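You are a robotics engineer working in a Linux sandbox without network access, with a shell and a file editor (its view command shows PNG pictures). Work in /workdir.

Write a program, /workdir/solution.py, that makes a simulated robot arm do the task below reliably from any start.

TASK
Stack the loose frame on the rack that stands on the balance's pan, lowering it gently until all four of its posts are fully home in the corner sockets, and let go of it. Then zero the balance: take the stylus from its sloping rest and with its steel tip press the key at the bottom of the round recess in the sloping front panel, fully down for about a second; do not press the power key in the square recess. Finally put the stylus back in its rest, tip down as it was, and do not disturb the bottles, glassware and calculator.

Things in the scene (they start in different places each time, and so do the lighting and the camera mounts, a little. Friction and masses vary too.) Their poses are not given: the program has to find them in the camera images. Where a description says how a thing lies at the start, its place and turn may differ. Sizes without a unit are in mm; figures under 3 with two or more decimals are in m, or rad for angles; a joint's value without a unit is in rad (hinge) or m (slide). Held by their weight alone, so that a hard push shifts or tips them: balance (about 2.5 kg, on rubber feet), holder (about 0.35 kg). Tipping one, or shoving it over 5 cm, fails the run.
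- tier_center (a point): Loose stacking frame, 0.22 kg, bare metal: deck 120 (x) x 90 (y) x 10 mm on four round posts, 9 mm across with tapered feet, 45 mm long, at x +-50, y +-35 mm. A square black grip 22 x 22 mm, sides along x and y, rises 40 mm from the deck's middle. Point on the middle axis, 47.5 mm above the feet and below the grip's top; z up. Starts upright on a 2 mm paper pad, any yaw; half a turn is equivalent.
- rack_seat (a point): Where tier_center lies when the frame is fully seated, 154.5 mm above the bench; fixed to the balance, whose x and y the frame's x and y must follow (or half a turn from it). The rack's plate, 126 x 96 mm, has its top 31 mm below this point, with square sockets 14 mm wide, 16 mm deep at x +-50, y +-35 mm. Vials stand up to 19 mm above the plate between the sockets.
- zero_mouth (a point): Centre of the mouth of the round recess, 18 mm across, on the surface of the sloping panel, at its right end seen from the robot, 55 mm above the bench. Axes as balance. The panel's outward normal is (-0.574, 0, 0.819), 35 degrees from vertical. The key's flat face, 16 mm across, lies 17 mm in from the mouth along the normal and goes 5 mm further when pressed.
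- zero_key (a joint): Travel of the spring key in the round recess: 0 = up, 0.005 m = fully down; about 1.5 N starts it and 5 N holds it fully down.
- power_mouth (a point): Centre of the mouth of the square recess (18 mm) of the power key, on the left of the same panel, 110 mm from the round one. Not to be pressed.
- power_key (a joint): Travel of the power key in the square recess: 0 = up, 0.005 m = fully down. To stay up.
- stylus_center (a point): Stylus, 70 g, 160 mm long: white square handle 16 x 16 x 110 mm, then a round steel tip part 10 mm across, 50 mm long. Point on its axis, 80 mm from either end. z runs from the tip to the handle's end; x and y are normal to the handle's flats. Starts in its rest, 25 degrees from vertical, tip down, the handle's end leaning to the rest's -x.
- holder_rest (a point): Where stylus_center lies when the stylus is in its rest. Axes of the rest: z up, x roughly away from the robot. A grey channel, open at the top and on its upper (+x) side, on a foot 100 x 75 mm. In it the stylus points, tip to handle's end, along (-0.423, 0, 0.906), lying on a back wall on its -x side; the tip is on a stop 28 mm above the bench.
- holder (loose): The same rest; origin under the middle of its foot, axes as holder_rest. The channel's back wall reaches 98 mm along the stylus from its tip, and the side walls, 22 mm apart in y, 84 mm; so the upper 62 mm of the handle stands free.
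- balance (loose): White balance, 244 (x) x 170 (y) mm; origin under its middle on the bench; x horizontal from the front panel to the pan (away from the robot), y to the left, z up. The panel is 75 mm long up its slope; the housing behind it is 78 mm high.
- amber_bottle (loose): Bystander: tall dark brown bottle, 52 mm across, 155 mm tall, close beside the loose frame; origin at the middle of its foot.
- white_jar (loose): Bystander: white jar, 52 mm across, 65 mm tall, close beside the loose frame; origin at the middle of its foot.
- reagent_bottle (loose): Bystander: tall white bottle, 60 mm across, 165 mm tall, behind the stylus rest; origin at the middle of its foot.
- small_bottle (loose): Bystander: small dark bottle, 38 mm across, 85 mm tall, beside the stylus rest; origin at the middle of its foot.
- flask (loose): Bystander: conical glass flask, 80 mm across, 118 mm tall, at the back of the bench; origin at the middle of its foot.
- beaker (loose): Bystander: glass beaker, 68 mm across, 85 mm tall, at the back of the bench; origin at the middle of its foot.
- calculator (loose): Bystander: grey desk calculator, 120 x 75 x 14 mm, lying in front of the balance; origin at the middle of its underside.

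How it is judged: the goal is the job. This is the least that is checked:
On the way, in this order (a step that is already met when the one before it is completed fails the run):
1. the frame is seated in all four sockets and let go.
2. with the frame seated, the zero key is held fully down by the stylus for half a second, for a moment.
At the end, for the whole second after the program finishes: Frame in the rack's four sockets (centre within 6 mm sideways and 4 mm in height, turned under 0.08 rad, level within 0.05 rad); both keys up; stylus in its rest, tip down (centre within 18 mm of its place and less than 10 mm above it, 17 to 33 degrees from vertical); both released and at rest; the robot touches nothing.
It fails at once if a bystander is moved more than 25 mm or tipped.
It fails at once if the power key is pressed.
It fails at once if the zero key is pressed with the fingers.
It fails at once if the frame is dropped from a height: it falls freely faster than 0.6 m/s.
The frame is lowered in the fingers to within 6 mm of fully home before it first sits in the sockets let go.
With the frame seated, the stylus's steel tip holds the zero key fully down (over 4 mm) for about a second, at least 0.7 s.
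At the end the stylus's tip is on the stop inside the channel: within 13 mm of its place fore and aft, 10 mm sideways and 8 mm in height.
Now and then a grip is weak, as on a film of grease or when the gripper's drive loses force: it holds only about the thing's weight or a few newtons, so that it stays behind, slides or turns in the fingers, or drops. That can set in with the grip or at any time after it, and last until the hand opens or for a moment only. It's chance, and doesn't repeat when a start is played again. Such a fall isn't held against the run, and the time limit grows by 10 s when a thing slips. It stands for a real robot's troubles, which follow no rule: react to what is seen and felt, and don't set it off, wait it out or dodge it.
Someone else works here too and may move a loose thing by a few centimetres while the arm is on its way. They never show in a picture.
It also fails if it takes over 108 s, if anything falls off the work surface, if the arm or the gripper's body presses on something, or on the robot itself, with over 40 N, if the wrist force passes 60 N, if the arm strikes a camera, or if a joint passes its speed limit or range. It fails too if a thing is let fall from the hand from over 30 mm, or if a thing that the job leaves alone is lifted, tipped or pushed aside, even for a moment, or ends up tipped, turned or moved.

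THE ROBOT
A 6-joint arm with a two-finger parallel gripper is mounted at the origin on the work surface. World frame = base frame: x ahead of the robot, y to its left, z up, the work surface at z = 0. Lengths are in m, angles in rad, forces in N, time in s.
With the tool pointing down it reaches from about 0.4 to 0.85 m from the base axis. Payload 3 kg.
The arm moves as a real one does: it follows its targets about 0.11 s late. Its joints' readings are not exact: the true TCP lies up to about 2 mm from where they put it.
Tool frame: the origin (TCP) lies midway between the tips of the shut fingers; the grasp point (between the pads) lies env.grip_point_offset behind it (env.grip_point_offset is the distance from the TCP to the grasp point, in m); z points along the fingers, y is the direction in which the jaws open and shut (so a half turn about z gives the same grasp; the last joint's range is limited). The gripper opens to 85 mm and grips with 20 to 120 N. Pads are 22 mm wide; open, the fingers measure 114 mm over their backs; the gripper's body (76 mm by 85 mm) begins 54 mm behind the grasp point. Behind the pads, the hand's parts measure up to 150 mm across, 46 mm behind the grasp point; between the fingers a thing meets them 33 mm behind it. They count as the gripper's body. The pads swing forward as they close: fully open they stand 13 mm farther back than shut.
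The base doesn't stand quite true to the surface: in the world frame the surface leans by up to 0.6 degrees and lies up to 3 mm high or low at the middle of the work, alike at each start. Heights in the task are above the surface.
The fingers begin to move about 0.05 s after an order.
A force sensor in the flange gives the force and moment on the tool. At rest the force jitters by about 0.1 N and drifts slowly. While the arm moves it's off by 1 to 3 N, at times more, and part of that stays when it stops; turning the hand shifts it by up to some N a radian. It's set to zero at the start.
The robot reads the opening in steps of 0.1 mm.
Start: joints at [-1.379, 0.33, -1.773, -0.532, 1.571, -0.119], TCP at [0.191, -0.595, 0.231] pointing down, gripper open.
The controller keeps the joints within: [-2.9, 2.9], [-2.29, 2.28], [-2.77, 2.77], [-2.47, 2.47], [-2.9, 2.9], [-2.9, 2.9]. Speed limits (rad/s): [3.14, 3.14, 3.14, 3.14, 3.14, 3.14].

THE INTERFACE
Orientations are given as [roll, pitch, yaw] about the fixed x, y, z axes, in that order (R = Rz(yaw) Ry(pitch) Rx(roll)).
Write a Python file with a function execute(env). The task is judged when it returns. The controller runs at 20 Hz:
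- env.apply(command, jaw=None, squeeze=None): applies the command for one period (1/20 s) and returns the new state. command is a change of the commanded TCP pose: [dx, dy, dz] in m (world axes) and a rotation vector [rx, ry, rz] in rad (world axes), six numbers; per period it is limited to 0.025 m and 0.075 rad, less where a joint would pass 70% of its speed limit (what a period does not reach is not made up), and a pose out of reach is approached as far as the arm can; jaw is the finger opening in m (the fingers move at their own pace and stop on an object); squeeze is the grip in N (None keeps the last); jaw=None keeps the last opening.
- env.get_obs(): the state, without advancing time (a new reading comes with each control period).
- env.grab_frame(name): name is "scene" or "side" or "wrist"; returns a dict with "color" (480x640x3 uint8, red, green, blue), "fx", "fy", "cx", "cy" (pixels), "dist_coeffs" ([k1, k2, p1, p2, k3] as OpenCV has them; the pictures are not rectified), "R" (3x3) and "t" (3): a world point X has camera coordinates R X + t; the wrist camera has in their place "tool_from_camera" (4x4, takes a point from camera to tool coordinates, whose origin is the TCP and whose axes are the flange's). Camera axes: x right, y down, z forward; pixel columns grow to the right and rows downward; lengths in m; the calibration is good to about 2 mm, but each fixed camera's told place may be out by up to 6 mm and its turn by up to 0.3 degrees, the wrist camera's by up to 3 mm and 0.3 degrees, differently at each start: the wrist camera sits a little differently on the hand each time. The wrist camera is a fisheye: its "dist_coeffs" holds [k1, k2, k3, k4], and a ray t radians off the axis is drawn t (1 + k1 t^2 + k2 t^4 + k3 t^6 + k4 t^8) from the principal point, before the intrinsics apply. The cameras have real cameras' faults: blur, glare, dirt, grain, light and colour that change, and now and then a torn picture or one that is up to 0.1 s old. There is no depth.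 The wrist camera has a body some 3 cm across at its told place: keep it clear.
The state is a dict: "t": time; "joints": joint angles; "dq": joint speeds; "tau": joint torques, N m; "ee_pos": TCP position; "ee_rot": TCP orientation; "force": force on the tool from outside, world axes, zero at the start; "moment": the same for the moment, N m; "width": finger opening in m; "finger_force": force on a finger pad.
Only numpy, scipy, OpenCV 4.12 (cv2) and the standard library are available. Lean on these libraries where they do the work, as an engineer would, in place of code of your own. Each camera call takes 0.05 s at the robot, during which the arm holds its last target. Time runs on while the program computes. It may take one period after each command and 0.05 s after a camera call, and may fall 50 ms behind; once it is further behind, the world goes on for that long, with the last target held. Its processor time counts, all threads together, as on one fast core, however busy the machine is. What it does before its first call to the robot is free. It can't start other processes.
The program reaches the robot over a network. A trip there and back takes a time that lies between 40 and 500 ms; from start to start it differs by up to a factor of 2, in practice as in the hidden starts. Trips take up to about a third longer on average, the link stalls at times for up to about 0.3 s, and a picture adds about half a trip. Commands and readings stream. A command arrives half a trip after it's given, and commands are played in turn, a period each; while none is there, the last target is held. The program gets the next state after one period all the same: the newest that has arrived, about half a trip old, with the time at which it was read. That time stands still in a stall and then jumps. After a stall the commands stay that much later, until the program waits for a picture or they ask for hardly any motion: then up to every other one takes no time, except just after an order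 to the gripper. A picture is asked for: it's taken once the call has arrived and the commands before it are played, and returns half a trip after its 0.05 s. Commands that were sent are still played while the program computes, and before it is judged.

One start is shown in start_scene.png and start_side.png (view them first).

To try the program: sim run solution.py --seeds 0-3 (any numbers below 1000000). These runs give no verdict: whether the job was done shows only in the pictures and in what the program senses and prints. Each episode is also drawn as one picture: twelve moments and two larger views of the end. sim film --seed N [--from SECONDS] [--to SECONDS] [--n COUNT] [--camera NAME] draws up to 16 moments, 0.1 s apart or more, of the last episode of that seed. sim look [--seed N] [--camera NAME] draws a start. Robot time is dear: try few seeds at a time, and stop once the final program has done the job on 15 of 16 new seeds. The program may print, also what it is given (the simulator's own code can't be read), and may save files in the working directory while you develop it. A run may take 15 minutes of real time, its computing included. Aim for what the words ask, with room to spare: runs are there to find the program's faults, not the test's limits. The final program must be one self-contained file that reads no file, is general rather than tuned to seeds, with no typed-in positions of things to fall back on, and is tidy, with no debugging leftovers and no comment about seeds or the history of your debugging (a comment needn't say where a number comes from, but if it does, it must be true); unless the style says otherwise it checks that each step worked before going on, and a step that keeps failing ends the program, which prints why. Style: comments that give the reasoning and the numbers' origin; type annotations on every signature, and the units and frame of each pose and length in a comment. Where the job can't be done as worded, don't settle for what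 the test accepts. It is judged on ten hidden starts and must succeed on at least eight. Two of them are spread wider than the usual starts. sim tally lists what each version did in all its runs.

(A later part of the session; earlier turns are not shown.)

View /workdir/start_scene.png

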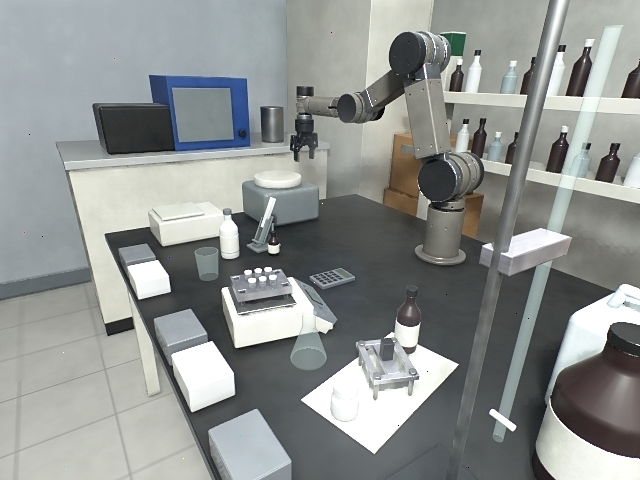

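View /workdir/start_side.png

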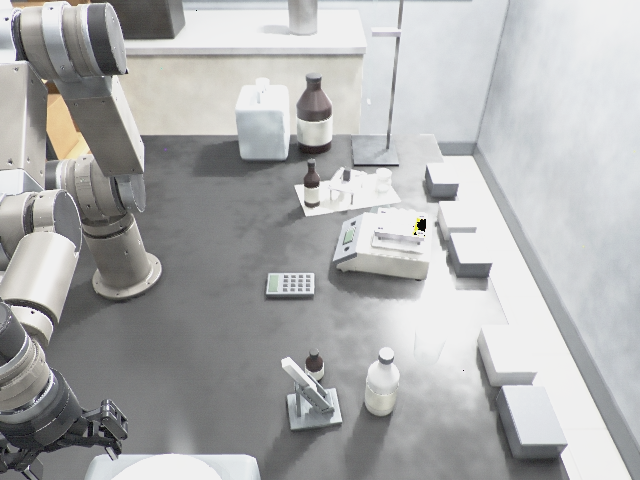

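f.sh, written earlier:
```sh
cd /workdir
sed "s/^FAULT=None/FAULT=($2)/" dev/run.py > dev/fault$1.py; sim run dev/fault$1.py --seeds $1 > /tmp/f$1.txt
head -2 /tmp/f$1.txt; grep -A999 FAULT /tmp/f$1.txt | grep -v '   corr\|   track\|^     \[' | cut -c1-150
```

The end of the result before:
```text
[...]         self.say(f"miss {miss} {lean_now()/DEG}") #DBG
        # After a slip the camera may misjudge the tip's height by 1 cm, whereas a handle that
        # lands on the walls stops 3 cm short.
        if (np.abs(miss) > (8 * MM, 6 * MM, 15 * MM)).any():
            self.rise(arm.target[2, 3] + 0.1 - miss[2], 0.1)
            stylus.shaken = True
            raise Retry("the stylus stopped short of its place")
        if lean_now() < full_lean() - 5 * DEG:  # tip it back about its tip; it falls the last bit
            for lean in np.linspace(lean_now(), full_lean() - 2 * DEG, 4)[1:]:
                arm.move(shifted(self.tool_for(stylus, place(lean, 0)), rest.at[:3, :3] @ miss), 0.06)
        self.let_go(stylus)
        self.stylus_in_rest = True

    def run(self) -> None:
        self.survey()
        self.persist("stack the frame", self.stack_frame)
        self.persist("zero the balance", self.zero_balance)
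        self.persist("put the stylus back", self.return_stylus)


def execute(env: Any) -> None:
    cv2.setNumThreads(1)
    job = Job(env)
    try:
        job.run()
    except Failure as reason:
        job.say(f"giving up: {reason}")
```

```bash
cd /workdir && sim film --seed 208 --from 36 --to 59 --n 16 --camera wrist; sim film --seed 208 --from 48 --to 59 --n 12 --camera side; cat dev/p5_scene.py
```

```text
picture: /workdir/pics/part_2_208.png
picture: /workdir/pics/part_3_208.png
# ------------------------------------------------------------------ what is where

FOUND = 0.2  # least fit score of a thing that is really there; usually it is 0.35 to 0.75
SURE = 0.27  # the same when the whole bench is searched, where clutter reaches about 0.2
LOOSE = spread((6, 6, 3), (0.5, 0.5, 3))  # an upright thing, known only from a scan


@dataclass(eq=False)
class Thing:
    name: str
    model: Model
    slot: slice                  # its rows in the filter
    found: float = FOUND         # least score of a true fit
    at: Array | None = None      # pose (m): in the tool frame while held, else the world frame
    held: bool = False
    shaken: bool = False         # something was felt that may have shifted it in the fingers
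    fallen: bool = False         # then `at` is only where it left the fingers


class Scene:
    """Kalman filter over the things' poses and the wrist camera's mount.

    Every picture corrects both, so the mount's error (up to 3 mm) is learnt as the hand turns,
    and what is left of it cancels between a held thing and the thing it is to fit.
    """

    def __init__(self) -> None:
        self.frame = Thing("frame", frame_model(), slice(6, 12))
        self.balance = Thing("balance", balance_model(), slice(12, 18))
        self.rest = Thing("stylus rest", rest_model(False), slice(18, 24))
        self.stylus = Thing("stylus", stylus_model(), slice(24, 30), 0.33)  # plain, so easier to mimic
        self.things = (self.frame, self.balance, self.rest, self.stylus)
        self.mount_error = np.eye(4)  # the camera's pose in its told frame
        self.cov = np.zeros((30, 30))
        self.cov[:6, :6] = spread((2, 2, 2), (0.2, 0.2, 0.2))

    def aim(self, shot: Shot) -> Shot:
        """Give the picture the best known camera pose."""
        shot.camera = shot.tool @ shot.told_mount @ self.mount_error
        return shot

    def put(self, thing: Thing, at: Array, doubt: Array, on: Thing | None = None) -> None:
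        """Forget where the thing was and start from pose `at` (m, world frame) with covariance
        `doubt`, which is relative to the thing that it is `on`, if any."""
        link = np.zeros((6, 30))
        if on is not None:
            link[:, on.slot] = adjoint(inverse(at) @ on.at)
        thing.at, thing.held, thing.fallen = at, False, False
        self.rewrite(thing, link, doubt)

    def rewrite(self, thing: Thing, link: Array, doubt: Array) -> None:
        """Make the thing's error `link` (6x30) times the filter's, plus covariance `doubt`."""
        change = np.eye(30)
        change[thing.slot] = link
        self.cov = change @ self.cov @ change.T
        self.cov[thing.slot, thing.slot] += doubt

    def stand(self, thing: Thing, near: Array, height: float) -> None:
        """Put a thing upright, `height` (m) over the bench, at the place and yaw of pose `near`
        (m, world frame). The balance, being the largest thing, shows best how the bench lies."""
        local = inverse(self.balance.at) @ near
        at = self.balance.at @ pose((*local[:2, 3], height), heading(local) * EZ)
        self.put(thing, at, spread((6, 6, 1), (0.15, 0.15, 3)), on=self.balance)

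    def world(self, thing: Thing, shot: Shot) -> Array:
        """The thing's pose (m, world frame) when the picture was taken."""
        return shot.tool @ thing.at if thing.held else thing.at

    def others(self, thing: Thing, shot: Shot) -> list[Placed]:
        return [(other.model, self.world(other, shot)) for other in self.things
                if other is not thing and other.at is not None and not other.fallen]

    def correct(self, thing: Thing, shot: Shot, start: Array | None = None) -> float:
        """Fit the thing in one picture, from pose `start` (m, world frame) if given, and
        update the filter. Returns the fit's score."""
        expected = self.world(thing, self.aim(shot))
        lever = adjoint(inverse(expected) @ shot.camera)
        sensitivity = np.zeros((6, 30))
        sensitivity[:, :6], sensitivity[:, thing.slot] = -lever, np.eye(6)
        noise = spread((0.4, 0.4, 0.4), (0.6, 0.6, 0.15))  # what light and blur do to a fit
        sight = np.r_[carry(inverse(expected), shot.camera[:3, 3]), 0, 0, 0]
        noise = noise + 0.01 ** 2 * np.outer(sight, sight)  # and to its size, hence its distance
        if not thing.held:
            noise = noise + lever @ spread((0.4,) * 3, (0.05,) * 3) @ lever.T  # the arm's readings
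        doubt = sensitivity @ self.cov @ sensitivity.T + noise
        fit = align([shot], thing.model, expected if start is None else start, expected, doubt,
                    self.others(thing, shot), (3, 2, 1.5, 1.5))
        if fit.score > 0.8 * thing.found:
            gain = self.cov @ sensitivity.T @ np.linalg.inv(doubt)
            left = np.linalg.inv(np.linalg.inv(doubt) + fit.information)
            change = gain @ twist(expected, fit.at)
            self.cov -= gain @ (doubt - left) @ gain.T
            self.mount_error = nudged(self.mount_error, change[:6])
            for each in self.things:
                if each.at is not None:
                    each.at = nudged(each.at, change[each.slot])
        print('   corr',thing.name,round(fit.score,2),np.round(twist(expected,fit.at)*[1e3,1e3,1e3,57,57,57],1),'mount',np.round(twist(np.eye(4),self.mount_error)*1e3,1)) #DBG
        return fit.score

    def best_fit(self, shots: Sequence[Shot], model: Model, starts: Sequence[Array], doubt: Array,
                 others: Sequence[Placed] = ()) -> Fit:
        """The best of the fits from several start poses (m, world frame)."""
        if len(starts) > 6:  # a rough fit is enough to weed out most
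            rough = (align(shots, model, at, at, doubt, others, (5, 3, 1.5)) for at in starts)
            starts = [fit.at for fit in sorted(rough, key=lambda fit: -fit.score)[:4]]
        return max((align(shots, model, at, at, doubt, others) for at in starts),
                   key=lambda fit: fit.score, default=Fit(np.eye(4), np.zeros((6, 6)), 0.0))

    def track(self, thing: Thing, shot: Shot) -> bool:
        """Find an upright thing again, even if someone has moved it by up to 7 cm."""
        self.aim(shot)
        others, place = self.others(thing, shot), thing.at[:2, 3]
        level = shifted(thing.at, -np.r_[place, 0])
        carried = [(other.model, self.world(other, shot)) for other in self.things if other.held]
        starts = scan([shot], thing.model, place - 0.07, place + 0.07,
                      np.arange(-0.48, 0.5, 0.04), 2.5 * MM, 12, level, carried)
        stayed = align([shot], thing.model, thing.at, thing.at, LOOSE, others)
        fit = self.best_fit([shot], thing.model, starts, LOOSE, others)
        print('   track',thing.name,round(stayed.score,2),round(fit.score,2),np.round(twist(thing.at,fit.at)*[1e3,1e3,1e3,57,57,57],1)) #DBG
        if fit.score < 1.15 * stayed.score:
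            fit = stayed
        if fit.score < thing.found:
            return False
        # Slide the fit along the line of sight to the known height: a move does not change that.
        eye, change = carry(inverse(thing.at), shot.camera[:3, 3]), twist(thing.at, fit.at)
        change[:3] -= eye * change[2] / eye[2]
        if np.linalg.norm(change[:2]) > 4 * MM or abs(change[5]) > 2 * DEG:
            thing.at = nudged(thing.at, change * (1, 1, 0, 0, 0, 1))
            self.cov[thing.slot, thing.slot] += spread((6, 6, 0.2), (0, 0, 3))
        else:  # the arm's error differs from place to place, so the newest look counts most
            self.cov[thing.slot, thing.slot] += spread((0.7, 0.7, 0.2), (0.02, 0.02, 0.2))
        self.correct(thing, shot, fit.at)
        return True

    def hold(self, thing: Thing, at: Array, grasp_point: Array, play: float) -> None:
        """The thing is between the pads at pose `at` (m, tool frame). They fix its place along
        the tool's y axis and its turn about the others; for the rest it may have slid by `play`
        mm and turned by `play` degrees. `grasp_point`: m, tool frame."""
        lever = adjoint(inverse(at) @ pose(grasp_point))
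        link = np.zeros((6, 30))
        link[:, thing.slot] = lever @ np.diag((1, 0, 1, 0, 1, 0)) @ np.linalg.inv(lever)
        thing.at, thing.held, thing.shaken = at, True, False
        self.rewrite(thing, link, lever @ spread((play, 0.25, play), (0.15, play, 0.15)) @ lever.T)

    def track_held(self, thing: Thing, shot: Shot, grasp_point: Array) -> bool:
        """Find a held thing again, even if it has slid or turned between the pads."""
        self.aim(shot)
        now = shot.tool @ thing.at
        lever = adjoint(inverse(thing.at) @ pose(grasp_point))
        doubt = lever @ spread((3, 1, 3), (0.4, 3, 0.4)) @ lever.T
        turned = np.array([shot.tool @ pose(grasp_point, turn * EY) @ pose(-grasp_point) @ thing.at
                           for turn in np.arange(-45, 46, 1.5) * DEG])
        slides = np.tile(np.eye(4), (3, 22, 1, 1))
        slides[..., 2, 3] = np.arange(-30, 24, 2.5) * MM
        slides[..., :3, 3] += np.arange(-1, 2)[:, None, None] * 5 * MM * np.cross(thing.at[1, :3], EZ)
        poses = (turned[:, None] @ slides.reshape(-1, 4, 4)).reshape(-1, 4, 4)
        stayed = align([shot], thing.model, now, now, doubt / 9, (), (3, 2, 1.5, 1.5))
        fit = self.best_fit([shot], thing.model, [now, *shortlist(shot, thing.model, poses, now, 4)], doubt)
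        print('   held',thing.name,round(stayed.score,2),round(fit.score,2),np.round(twist(now,fit.at)*[1e3,1e3,1e3,57,57,57],1)) #DBG
        # Its distance from the camera shows only faintly, so without a felt cause for a slip
        # the picture has to speak clearly.
        if fit.score < max((1.04 if thing.shaken else 1.25) * stayed.score, thing.found):
            fit = stayed
        if fit.score < (FOUND if thing.shaken else FOUND / 2):
            return False
        change, drift, thing.shaken = twist(now, fit.at), 1.0 if thing.shaken else 0.2, False
        if np.linalg.norm(change[:3]) > 3.5 * MM or np.linalg.norm(change[3:]) > 2.5 * DEG:
            # Keep what the pads fix, and take the slide and the turn from the picture.
            slip = twist(pose(grasp_point), inverse(shot.tool) @ fit.at @ inverse(thing.at) @ pose(grasp_point))
            moved = nudged(pose(grasp_point), slip * (1, 0, 1, 0, 1, 0)) @ pose(-grasp_point)
            self.hold(thing, moved @ thing.at, grasp_point, 3)
        else:
            self.cov[thing.slot, thing.slot] += lever @ spread((drift, 0, drift), (0, drift / 2, 0)) @ lever.T
        self.correct(thing, shot, fit.at)
        return True
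```

View /workdir/pics/part_2_208.png

View /workdir/pics/part_3_208.png

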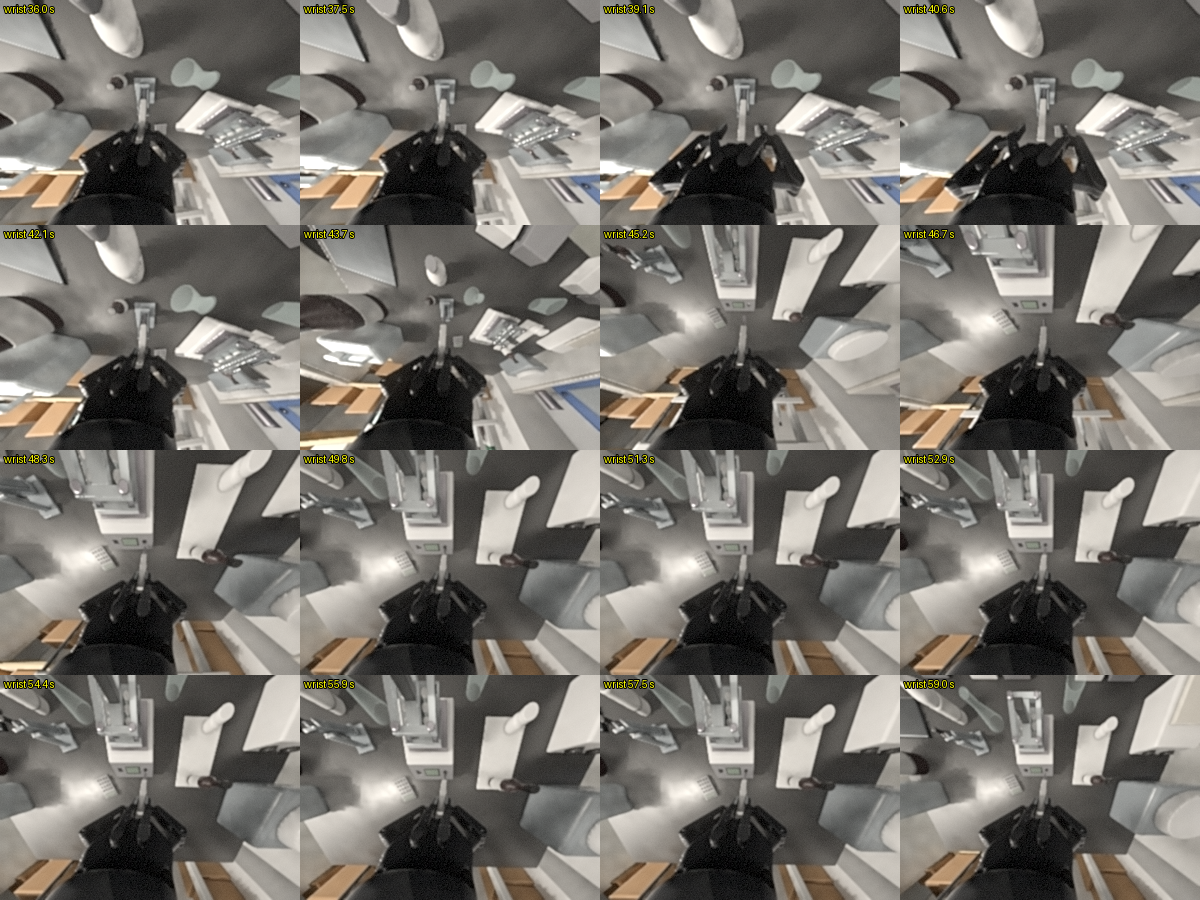

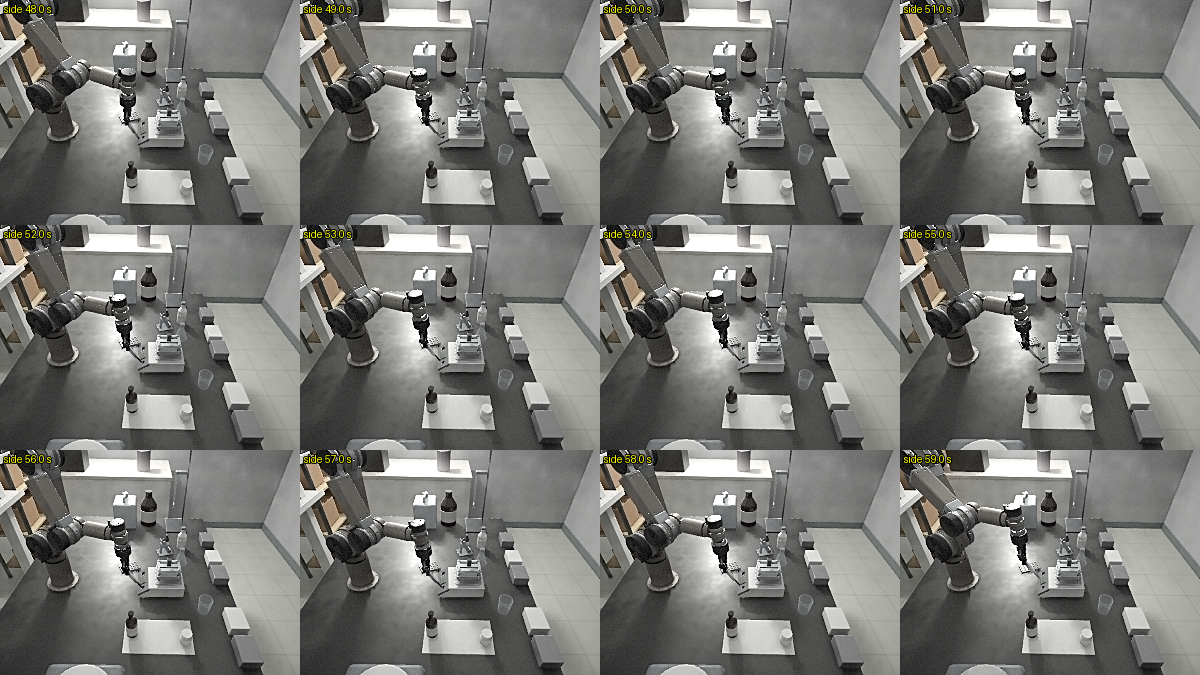

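```bash
cd /workdir && cat dev/f.sh dev/lg.py; sed -n '/def insert/,/^    def [a-z_]*(/p;/def feel/,/^    def [a-z_]*(/p' dev/p4_arm.py; sim run dev/run.py --seeds 208,214 > /tmp/o.txt 2>&1; awk '/^seed/{p=0;print} /frame seated/{p=1} p' /tmp/o.txt | cut -c1-190; ls -t data | head -3
```

```text
cd /workdir
sed "s/^FAULT=None/FAULT=($2)/" dev/run.py > dev/fault$1.py; sim run dev/fault$1.py --seeds $1 > /tmp/f$1.txt
head -2 /tmp/f$1.txt; grep -A999 FAULT /tmp/f$1.txt | grep -v '   corr\|   track\|^     \[' | cut -c1-150
import pickle,sys,numpy as np,glob
np.set_printoptions(precision=2,suppress=True,linewidth=170)
fr,log=pickle.load(open(glob.glob(f'/workdir/data/r{sys.argv[1]}_*')[0],'rb'))
p=log[0]['ee_pos'].copy()
for o in log:
    p+=o['cmd'][:3]
    if float(sys.argv[2])<=o['t']<=float(sys.argv[3]): print('%.2f'%o['t'],o['ee_pos']*1e3,(p-o['ee_pos'])*1e3,o['force'],o['moment'],'%.1f %.1f'%(o['width']*1e3,o['finger_force']))
    def feel(self, goal: Array, speed: float, zero: Array, limit: float) -> bool:
        """Creep to a near tool pose (m, world frame) at `speed` (m/s). True if stopped by a force
        of `limit` (N) against the way, over the reading `zero` (N, world axes).

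        Contact is stiff (20 N/mm and more) and is read a trip late, so the target is never let
        run far ahead of the newest reading, and on contact it returns to that reading.
        """
        start, first = self.target, self.state["ee_pos"]
        way, turn = goal[:3, 3] - start[:3, 3], twist(start, goal)[3:]
        length = np.linalg.norm(way) + 1e-9
        direction = way / length
        lag = (start[:3, 3] - first) @ direction
        lag = lag if abs(lag) < 1 * MM else 0.0  # a standing offset, unless still under way

        def after(gone: float) -> Array:
            return shifted(start @ pose(turn=turn * gone / length), gone * direction)

        gone, idle = 0.0, 0
        while idle < 30:
            seen = (self.state["ee_pos"] - start[:3, 3]) @ direction + lag
            force = self.state["force"] - zero
            if -force @ direction > limit or np.linalg.norm(force) > 2 * limit + 3:
                self.step(after(min(gone, seen + 0.3 * MM)))
                return True
            if gone >= length and gone - seen < 0.8 * MM:
                break
            if gone < length and gone - seen < 0.45 * speed + 1 * MM:
                ease = 1 - 0.8 * np.clip(-force @ direction / limit, 0, 1)  # slower as a spring loads
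                gone, idle = min(gone + ease * speed * PERIOD, length), 0
            else:
                idle += 1
            self.step(after(gone))
        return False

    def insert(self, stages: Sequence[tuple[Array, float, float]], zero: Array) -> bool:
    def insert(self, stages: Sequence[tuple[Array, float, float]], zero: Array) -> bool:
        """Creep along a line of stages, each a tool pose (m, world frame), a speed (m/s) and the
        force (N over the reading `zero`) that stops it; True if one did. A push that comes
        mostly from the side is a wall or a chamfer, and the tool gives way to it."""
        way = (stages[-1][0] - stages[0][0])[:3, 3]
        direction, aside, yields = way / np.linalg.norm(way), np.zeros(3), 0
        for goal, speed, limit in stages:
            while self.feel(shifted(goal, aside), speed, zero, limit):
                force = self.state["force"] - zero
                sideways = force - (force @ direction) * direction
                print('   stop',force,(self.tool()-stages[-1][0])[:3,3]) #DBG
                if yields == 4 or np.linalg.norm(sideways) < 0.8 * abs(force @ direction):
                    return True
                give = 1 * MM * sideways / np.linalg.norm(sideways)
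                aside, yields = aside + give, yields + 1
                self.move(shifted(self.target, give - 0.5 * MM * direction))
                self.wait(self.trip + 0.15)
        return False


seed 208: ran (78.77 s, 7.06 s of it while the program computed)
     40.6 s  frame seated
       track stylus rest 0.67 0.67 [-0.   1.5 -2.7  0.1 -0.3  0.5]
       corr stylus rest 0.67 [-0.   1.5 -2.5  0.  -0.2  0.5] mount [-1.   0.2  1.5  2.1 -2.2  0.3]
       corr stylus 0.66 [-1.6  0.  -0.3  0.   0.5  0.3] mount [-1.   0.2  1.5  2.2 -2.2  0.3]
       track stylus rest 0.65 0.66 [ 1.  -0.3  1.3 -0.  -0.4 -0. ]
       corr stylus rest 0.65 [ 0.9 -0.3  1.2 -0.  -0.4  0. ] mount [-0.9  0.2  1.5  2.1 -2.3  0.3]
       corr stylus 0.46 [-1.  -0.2  0.  -0.3 -0.7  0.7] mount [-0.9  0.2  1.5  2.1 -2.3  0.2]
     46.6 s  grip 0.015456 39.69052970409393
       held stylus 0.59 0.63 [ 4.3 -0.3  1.7 -0.4 -2.3  0.1]
       corr stylus 0.64 [ 0.1 -0.4 -0.1 -0.6 -0.3  0. ] mount [-1.   0.2  1.5  2.1 -2.4 -0.1]
       held stylus 0.54 0.58 [ 7.1 -0.9  4.5 -0.4 -1.2  0.1]
       corr stylus 0.57 [ 0.2 -0.1  0.4 -0.4  0.2  0. ] mount [-0.9  0.2  1.5  2.1 -2.6 -0.2]
       track balance 0.71 0.71 [-0.5  1.  -0.6  0.2 -0.2  0.1]
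       corr balance 0.71 [-0.4  0.8 -0.3  0.1 -0.3  0. ] mount [-0.9  0.2  1.4  2.  -2.6  0.1]
       held stylus 0.51 0.56 [ 2.8 -0.5  2.6 -0.3  0.6  0.1]
       corr stylus 0.56 [ 0.7 -0.3  0.4 -0.5 -0.2  0. ] mount [-0.9  0.2  1.4  2.  -2.7 -0. ]
       track balance 0.68 0.69 [ 0.3  0.8  0.5  0.1 -0.1  0.1]
       corr balance 0.68 [ 0.3  0.7  0.5  0.  -0.1  0. ] mount [-0.8  0.3  1.5  2.  -2.7 -0. ]
       stop [-4.2219 -0.2347  6.3389] [-0.0025 -0.0002  0.0042]
     62.3 s  push [ 7.6  8.9 10.1 11.4 11.7 11.7 12.  11.9 11.7 11.5 11.8 11.5 11.4 11.4]
       held stylus 0.55 0.58 [ 0.5  0.   0.1 -0.3 -0.3  0.1]
       corr stylus 0.58 [ 0.3 -0.   0.1 -0.4 -0.2  0. ] mount [-0.8  0.3  1.5  2.  -2.9 -0.1]
       track balance 0.7 0.7 [ 0.  -0.4  1.   0.1 -0.3  0.1]
       corr balance 0.7 [-0.1 -0.4  0.8  0.1 -0.3  0.1] mount [-0.8  0.3  1.5  1.8 -2.8 -0.1]
     63.8 s  zero key held down, the tip 22 mm in
       held stylus 0.37 0.47 [-4.  -0.2  0.4 -0.2  4.1  0.2]
       corr stylus 0.47 [ 0.2 -0.3 -0.  -0.3 -0.2  0.1] mount [-0.8  0.3  1.5  1.8 -3.  -0.2]
       track stylus rest 0.64 0.64 [-3.6  0.1 -2.5  0.  -0.2 -0.1]
       corr stylus rest 0.63 [-3.3  0.1 -2.2  0.  -0.2 -0. ] mount [-0.8  0.6  1.4  2.6 -3.  -0.2]
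       held stylus 0.49 0.51 [ 3.5  0.1 -0.  -0.3 -3.5  0.2]
       corr stylus 0.49 [ 0.4  0.1  0.  -0.1 -0.4  0. ] mount [-0.8  0.6  1.4  2.6 -3.1 -0.1]
       track stylus rest 0.5 0.5 [-1.  -0.4  0.5 -0.1 -0.4 -0.1]
       corr stylus rest 0.5 [-1.  -0.4  0.5 -0.1 -0.4 -0. ] mount [-0.8  0.5  1.4  2.4 -3.1 -0.2]
     74.3 s  felt [-3.2468 -0.815   9.8838] [ 0.0016 -0.      0.0023 -0.0006 -0.0026 -0.0003]
       held stylus 0.64 0.69 [ 4.3 -0.2 -0.1 -0.5 -4.2  0.1]
       corr stylus 0.65 [ 0.7  0.1 -0.1 -0.1 -0.6  0. ] mount [-0.7  0.5  1.4  2.4 -3.2 -0.2]
       track stylus rest 0.64 0.64 [ 0.4 -0.   0.8  0.  -0.3 -0.1]
       corr stylus rest 0.64 [ 0.3 -0.   0.7 -0.  -0.2 -0.1] mount [-0.7  0.5  1.4  2.4 -3.3 -0.2]
     74.9 s  miss [ 0.0004 -0.      0.0022] 25.453631721153016
       track stylus rest 0.63 0.63 [ 0.6 -0.6 -0.2 -0.  -0.2 -0. ]
       corr stylus rest 0.63 [ 0.5 -0.6 -0.3  0.  -0.1 -0. ] mount [-0.7  0.5  1.4  2.3 -3.3 -0.2]
       corr stylus 0.66 [ 2.3  0.3  1.8  0.  -0.4 -0.3] mount [-0.7  0.4  1.4  2.2 -3.3 -0.2]
     77.2 s  miss [ 0.0008  0.0004  0.0001  0.0006 -0.0035 -0.005 ]
     77.2 s  stylus back in its rest
    saved /workdir/data/r7231_.pkl
seed 214: ran (69.4 s, 6.82 s of it while the program computed)
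     32.4 s  frame seated
       track stylus rest 0.69 0.69 [ 0.4 -1.7 -4.7 -0.1 -0.4  0.4]
       corr stylus rest 0.69 [ 0.4 -1.7 -4.3 -0.1 -0.3  0.4] mount [ 0.2  0.8  0.8  4.7 -4.7 -0.6]
       corr stylus 0.67 [-0.6 -0.2 -1.  -0.2  0.2 -0.3] mount [ 0.2  0.8  0.8  4.8 -4.7 -0.5]
       track stylus rest 0.64 0.64 [-0.1  0.3 -1.2 -0.3 -0.3 -0.2]
       corr stylus rest 0.64 [-0.2  0.3 -1.2 -0.3 -0.3 -0.1] mount [ 0.2  0.8  0.8  4.8 -4.7 -0.6]
       corr stylus 0.68 [ 0.8  0.1  0.5 -0.1 -0.7  0.6] mount [ 0.2  0.8  0.8  4.7 -4.8 -0.6]
     37.8 s  grip 0.015456 39.43453073501587
       held stylus 0.68 0.78 [ 5.6 -0.5  3.5 -0.2 -1.9 -0. ]
       corr stylus 0.78 [-0.1 -0.5 -0.  -0.2  0.1 -0. ] mount [ 0.1  0.8  0.8  4.7 -4.7 -0.9]
       held stylus 0.54 0.57 [ 0.3  0.7 -2.4 -0.2 -3.   0. ]
       corr stylus 0.58 [-2.8  0.7 -2.5 -0.1 -0.2  0. ] mount [ 0.2  0.8  0.8  4.8 -4.9 -0.7]
       track balance 0.73 0.73 [-1.   0.4 -0.2  0.  -0.3  0.1]
       corr balance 0.73 [-0.9  0.2  0.1 -0.1 -0.4  0. ] mount [ 0.3  0.7  0.5  4.7 -4.9 -0.5]
       held stylus 0.61 0.63 [-0.9  0.3 -1.3 -0.1 -0.5  0.1]
       corr stylus 0.63 [-1.   0.2 -1.3 -0.2 -0.5  0. ] mount [ 0.3  0.7  0.5  4.7 -5.  -0.5]
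       track balance 0.71 0.71 [ 0.3  0.2  0.8 -0.1 -0.2  0.1]
       corr balance 0.71 [ 0.2  0.2  0.6 -0.1 -0.1  0. ] mount [ 0.3  0.7  0.6  4.6 -5.  -0.6]
       stop [-3.9411 -1.4176  7.4193] [-0.0032 -0.0008  0.0051]
     52.9 s  push [ 8.4  9.4 10.8 10.9 11.5 12.1 11.9 12.  11.7 12.  11.8 11.9 11.8 11.8]
       held stylus 0.58 0.59 [-1.2  0.4 -0.9 -0.1 -0.   0.1]
       corr stylus 0.59 [-1.   0.2 -0.9 -0.2 -0.1  0. ] mount [ 0.4  0.7  0.6  4.7 -5.2 -0.6]
       track balance 0.74 0.74 [-0.4 -0.1  0.4 -0.  -0.2  0.1]
       corr balance 0.74 [-0.4 -0.2  0.4 -0.  -0.2  0.1] mount [ 0.4  0.7  0.6  4.6 -5.2 -0.6]
     54.4 s  zero key held down, the tip 21 mm in
       held stylus 0.53 0.62 [ 3.5 -0.9  3.3 -0.1  0.7  0.1]
       corr stylus 0.54 [-0.1 -0.3 -0.5 -0.3 -0.3  0. ] mount [ 0.4  0.7  0.6  4.6 -5.3 -0.6]
       track stylus rest 0.58 0.58 [-3.5 -1.3 -2.7 -0.1 -0.2 -0.1]
       corr stylus rest 0.58 [-3.2 -1.2 -2.4 -0.1 -0.3 -0. ] mount [ 0.5  1.   0.5  5.4 -5.5 -0.7]
       held stylus 0.71 0.76 [ 3.2 -0.6  3.2 -0.   0.8  0. ]
       corr stylus 0.72 [-0.3 -0.1 -0.4 -0.2 -0.3  0. ] mount [ 0.5  1.   0.5  5.4 -5.6 -0.8]
       track stylus rest 0.65 0.65 [-1.9  0.2 -1.3 -0.2 -0.4 -0.1]
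       corr stylus rest 0.65 [-1.7  0.2 -1.  -0.2 -0.3 -0. ] mount [ 0.5  1.   0.4  5.2 -5.6 -0.8]
     64.9 s  felt [-1.9925 -0.9733  3.8099] [ 0.0006 -0.0001  0.0015  0.0002 -0.0009 -0.0001]
       held stylus 0.74 0.77 [-1.1 -0.2 -0.5 -0.3  0.2  0.1]
       corr stylus 0.76 [-0.9 -0.2 -0.4 -0.3  0.2  0. ] mount [ 0.5  1.   0.4  5.2 -5.7 -0.8]
       track stylus rest 0.62 0.62 [ 0.1 -0.1 -0.7 -0.1 -0.4 -0.1]
       corr stylus rest 0.62 [ 0.2 -0.1 -0.6 -0.1 -0.3 -0. ] mount [ 0.5  1.   0.4  5.2 -5.7 -0.8]
     65.5 s  miss [-0.0004  0.0001  0.0006] 24.88322091940632
       track stylus rest 0.68 0.69 [ 0.5  0.3 -0.5  0.1 -0.2  0.1]
       corr stylus rest 0.68 [ 0.4  0.3 -0.5  0.1 -0.1  0. ] mount [ 0.5  1.   0.4  5.1 -5.6 -0.8]
       corr stylus 0.65 [ 4.   0.2  3.3  0.6  2.  -0.6] mount [ 0.5  1.   0.4  5.1 -5.6 -0.8]
     67.9 s  miss [ 0.0012  0.0004  0.0003  0.0074  0.0191 -0.0098]
     67.9 s  stylus back in its rest
    saved /workdir/data/r7232_.pkl
seed 208 drawn, picture: /workdir/pics/film_57_208.png
seed 214 drawn, picture: /workdir/pics/film_57_214.png
r7231_.pkl
r7232_.pkl
r2702_.pkl
```

```bash
cd /workdir && python3 - <<'E'
import cv2,numpy as np
for k,(run,seeds) in enumerate([(47,range(200,208)),(55,range(208,216))]):
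    t=[]
    for s in seeds:
        im=cv2.imread(f'pics/film_{run}_{s}.png')[675:]
        side=im[60:420,780:1140]; w=im[90:270,200:380]
        side=cv2.resize(side,(480,480),interpolation=cv2.INTER_CUBIC)
        side[-180:,:180]=w
        cv2.putText(side,str(s),(5,25),0,0.9,(0,255,255),2); t.append(side)
    cv2.imwrite(f'/tmp/end{k}.png',np.vstack([np.hstack(t[:4]),np.hstack(t[4:])]))
E
md5sum solution.py; sim tally | tail -25
```

View /tmp/end0.png

View /tmp/end1.png

```text
4beacb267ad2af30d9da3d301a4bcc55  solution.py
versions 1-13: 24 runs
version 14, dev/fault8.py: 1 runs, on seeds 8; peak wrist force 39 N, highest fall 53 mm, largest shift of a thing to be left alone 0 mm
version 15, dev/fault6.py: 1 runs, on seeds 6; peak wrist force 30 N, highest fall 155 mm, largest shift of a thing to be left alone 0 mm
version 16, dev/run.py: 4 runs, on seeds 120,138,142-143; peak wrist force 11 N, highest fall 0 mm, largest shift of a thing to be left alone 0 mm
version 17, dev/run.py: 3 runs, on seeds 120,138,143; peak wrist force 12 N, highest fall 0 mm, largest shift of a thing to be left alone 0 mm
version 18, dev/fault9.py: 1 runs, on seeds 9; peak wrist force 10 N, highest fall 0 mm, largest shift of a thing to be left alone 0 mm
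version 19, dev/fault8.py: 1 runs, on seeds 8; peak wrist force 52 N, highest fall 56 mm, largest shift of a thing to be left alone 0 mm
version 20, dev/fault11.py: 1 runs, on seeds 11; peak wrist force 41 N, highest fall 26 mm, largest shift of a thing to be left alone 0 mm
version 21, dev/fault9.py: 1 runs, on seeds 9; peak wrist force 11 N, highest fall 0 mm, largest shift of a thing to be left alone 0 mm
version 22, dev/fault7.py: 1 runs, on seeds 7; peak wrist force 29 N, highest fall 0 mm, largest shift of a thing to be left alone 0 mm
version 23, dev/fault8.py: 1 runs, on seeds 8; peak wrist force 19 N, highest fall 30 mm, largest shift of a thing to be left alone 0 mm
version 24, solution.py as it stands: 16 runs, on seeds 200-215; peak wrist force 29 N, highest fall 0 mm, largest shift of a thing to be left alone 0 mm
version 25, dev/run.py: 2 runs, on seeds 208,214; peak wrist force 12 N, highest fall 0 mm, largest shift of a thing to be left alone 0 mm
```

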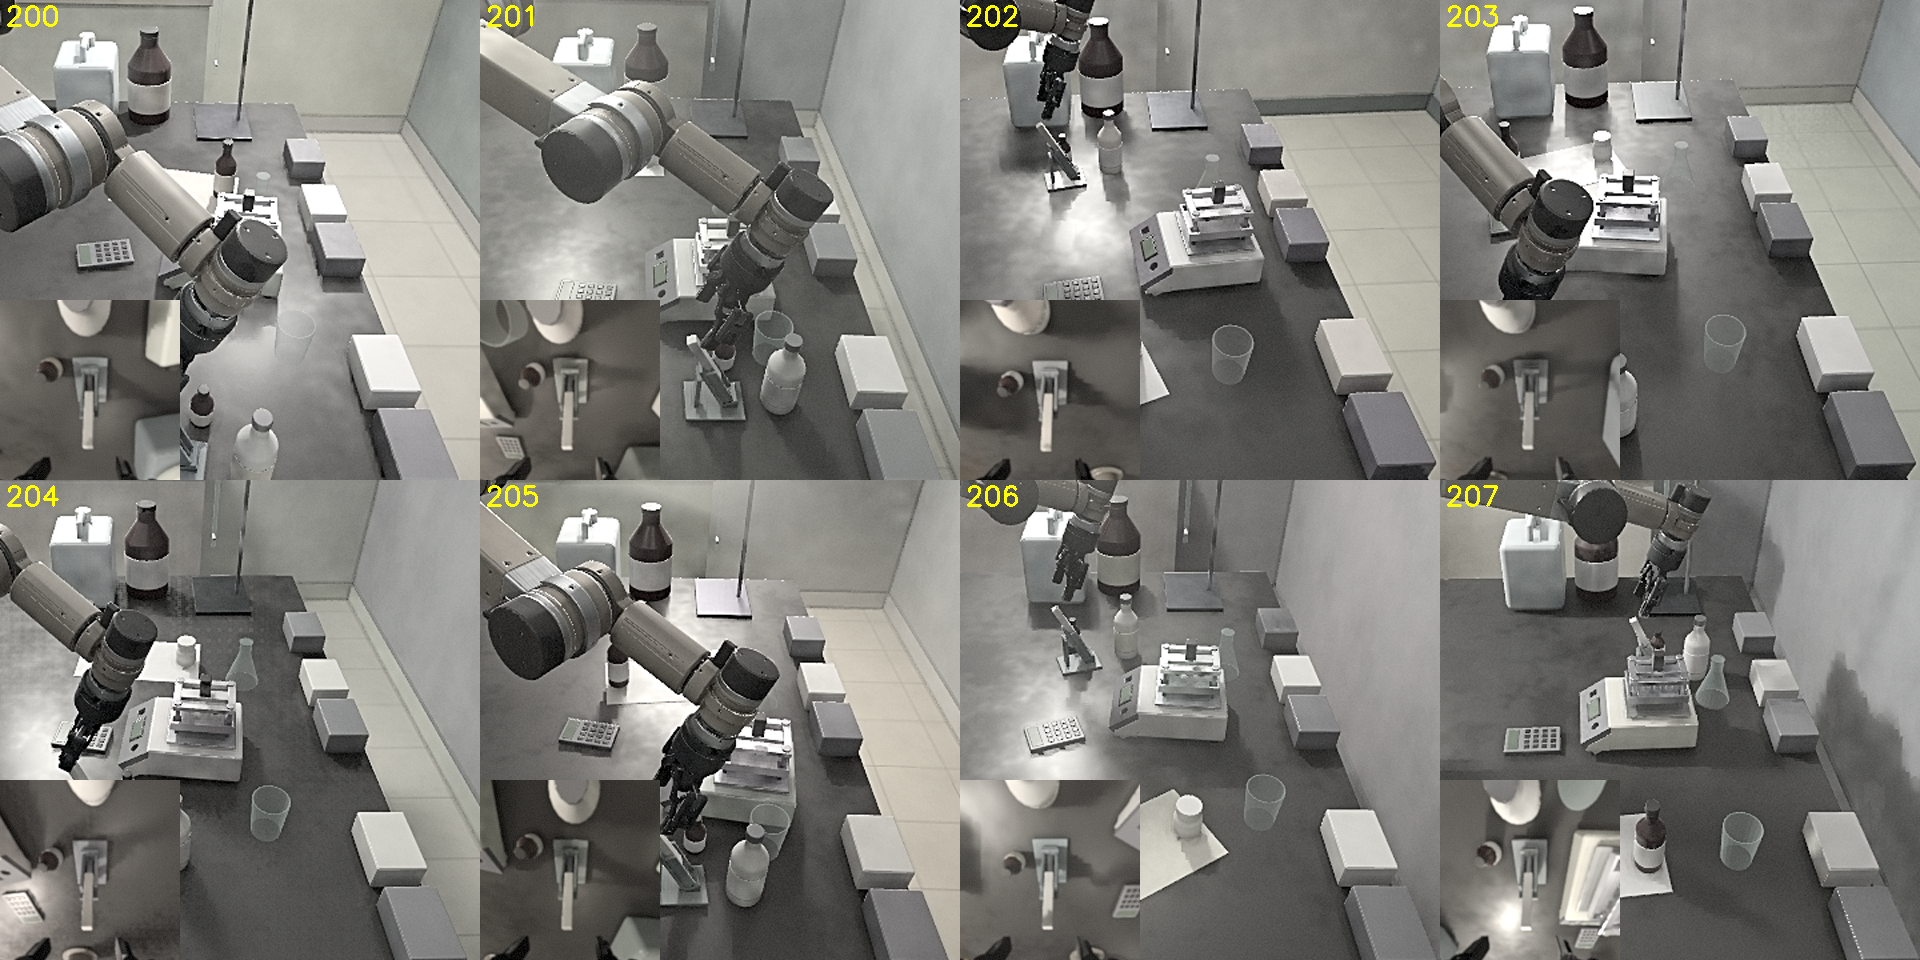

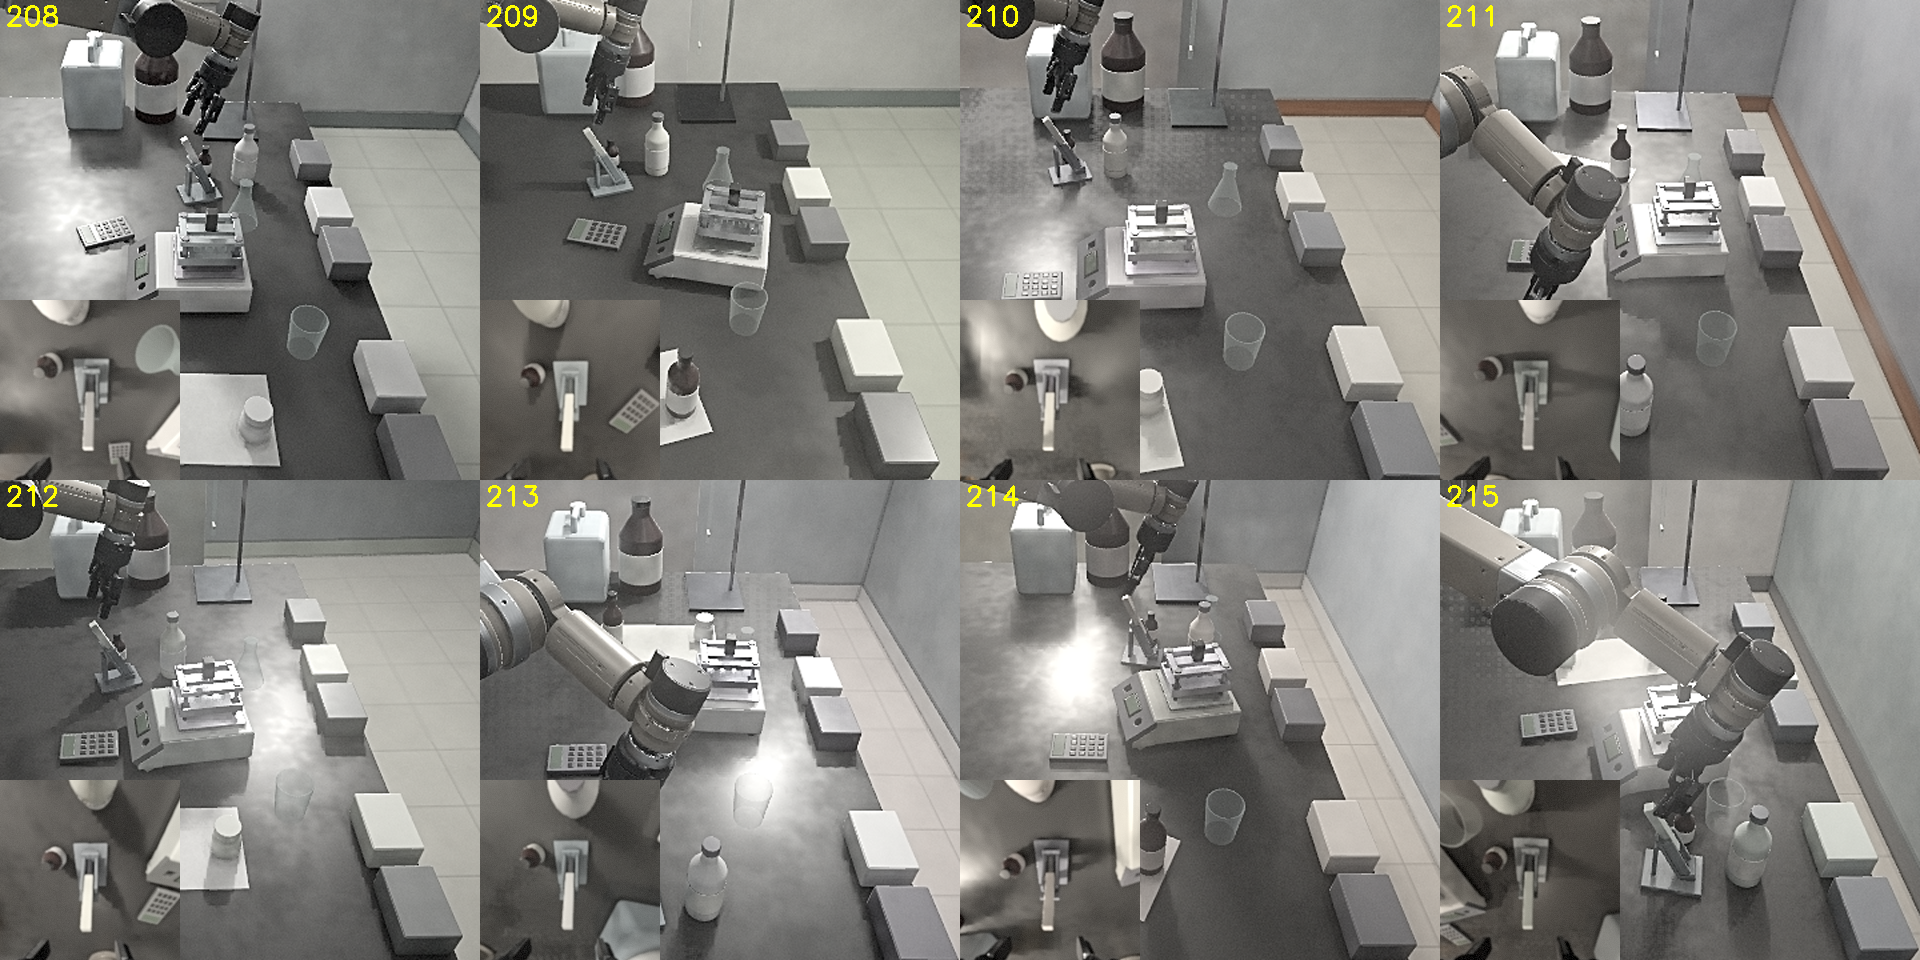

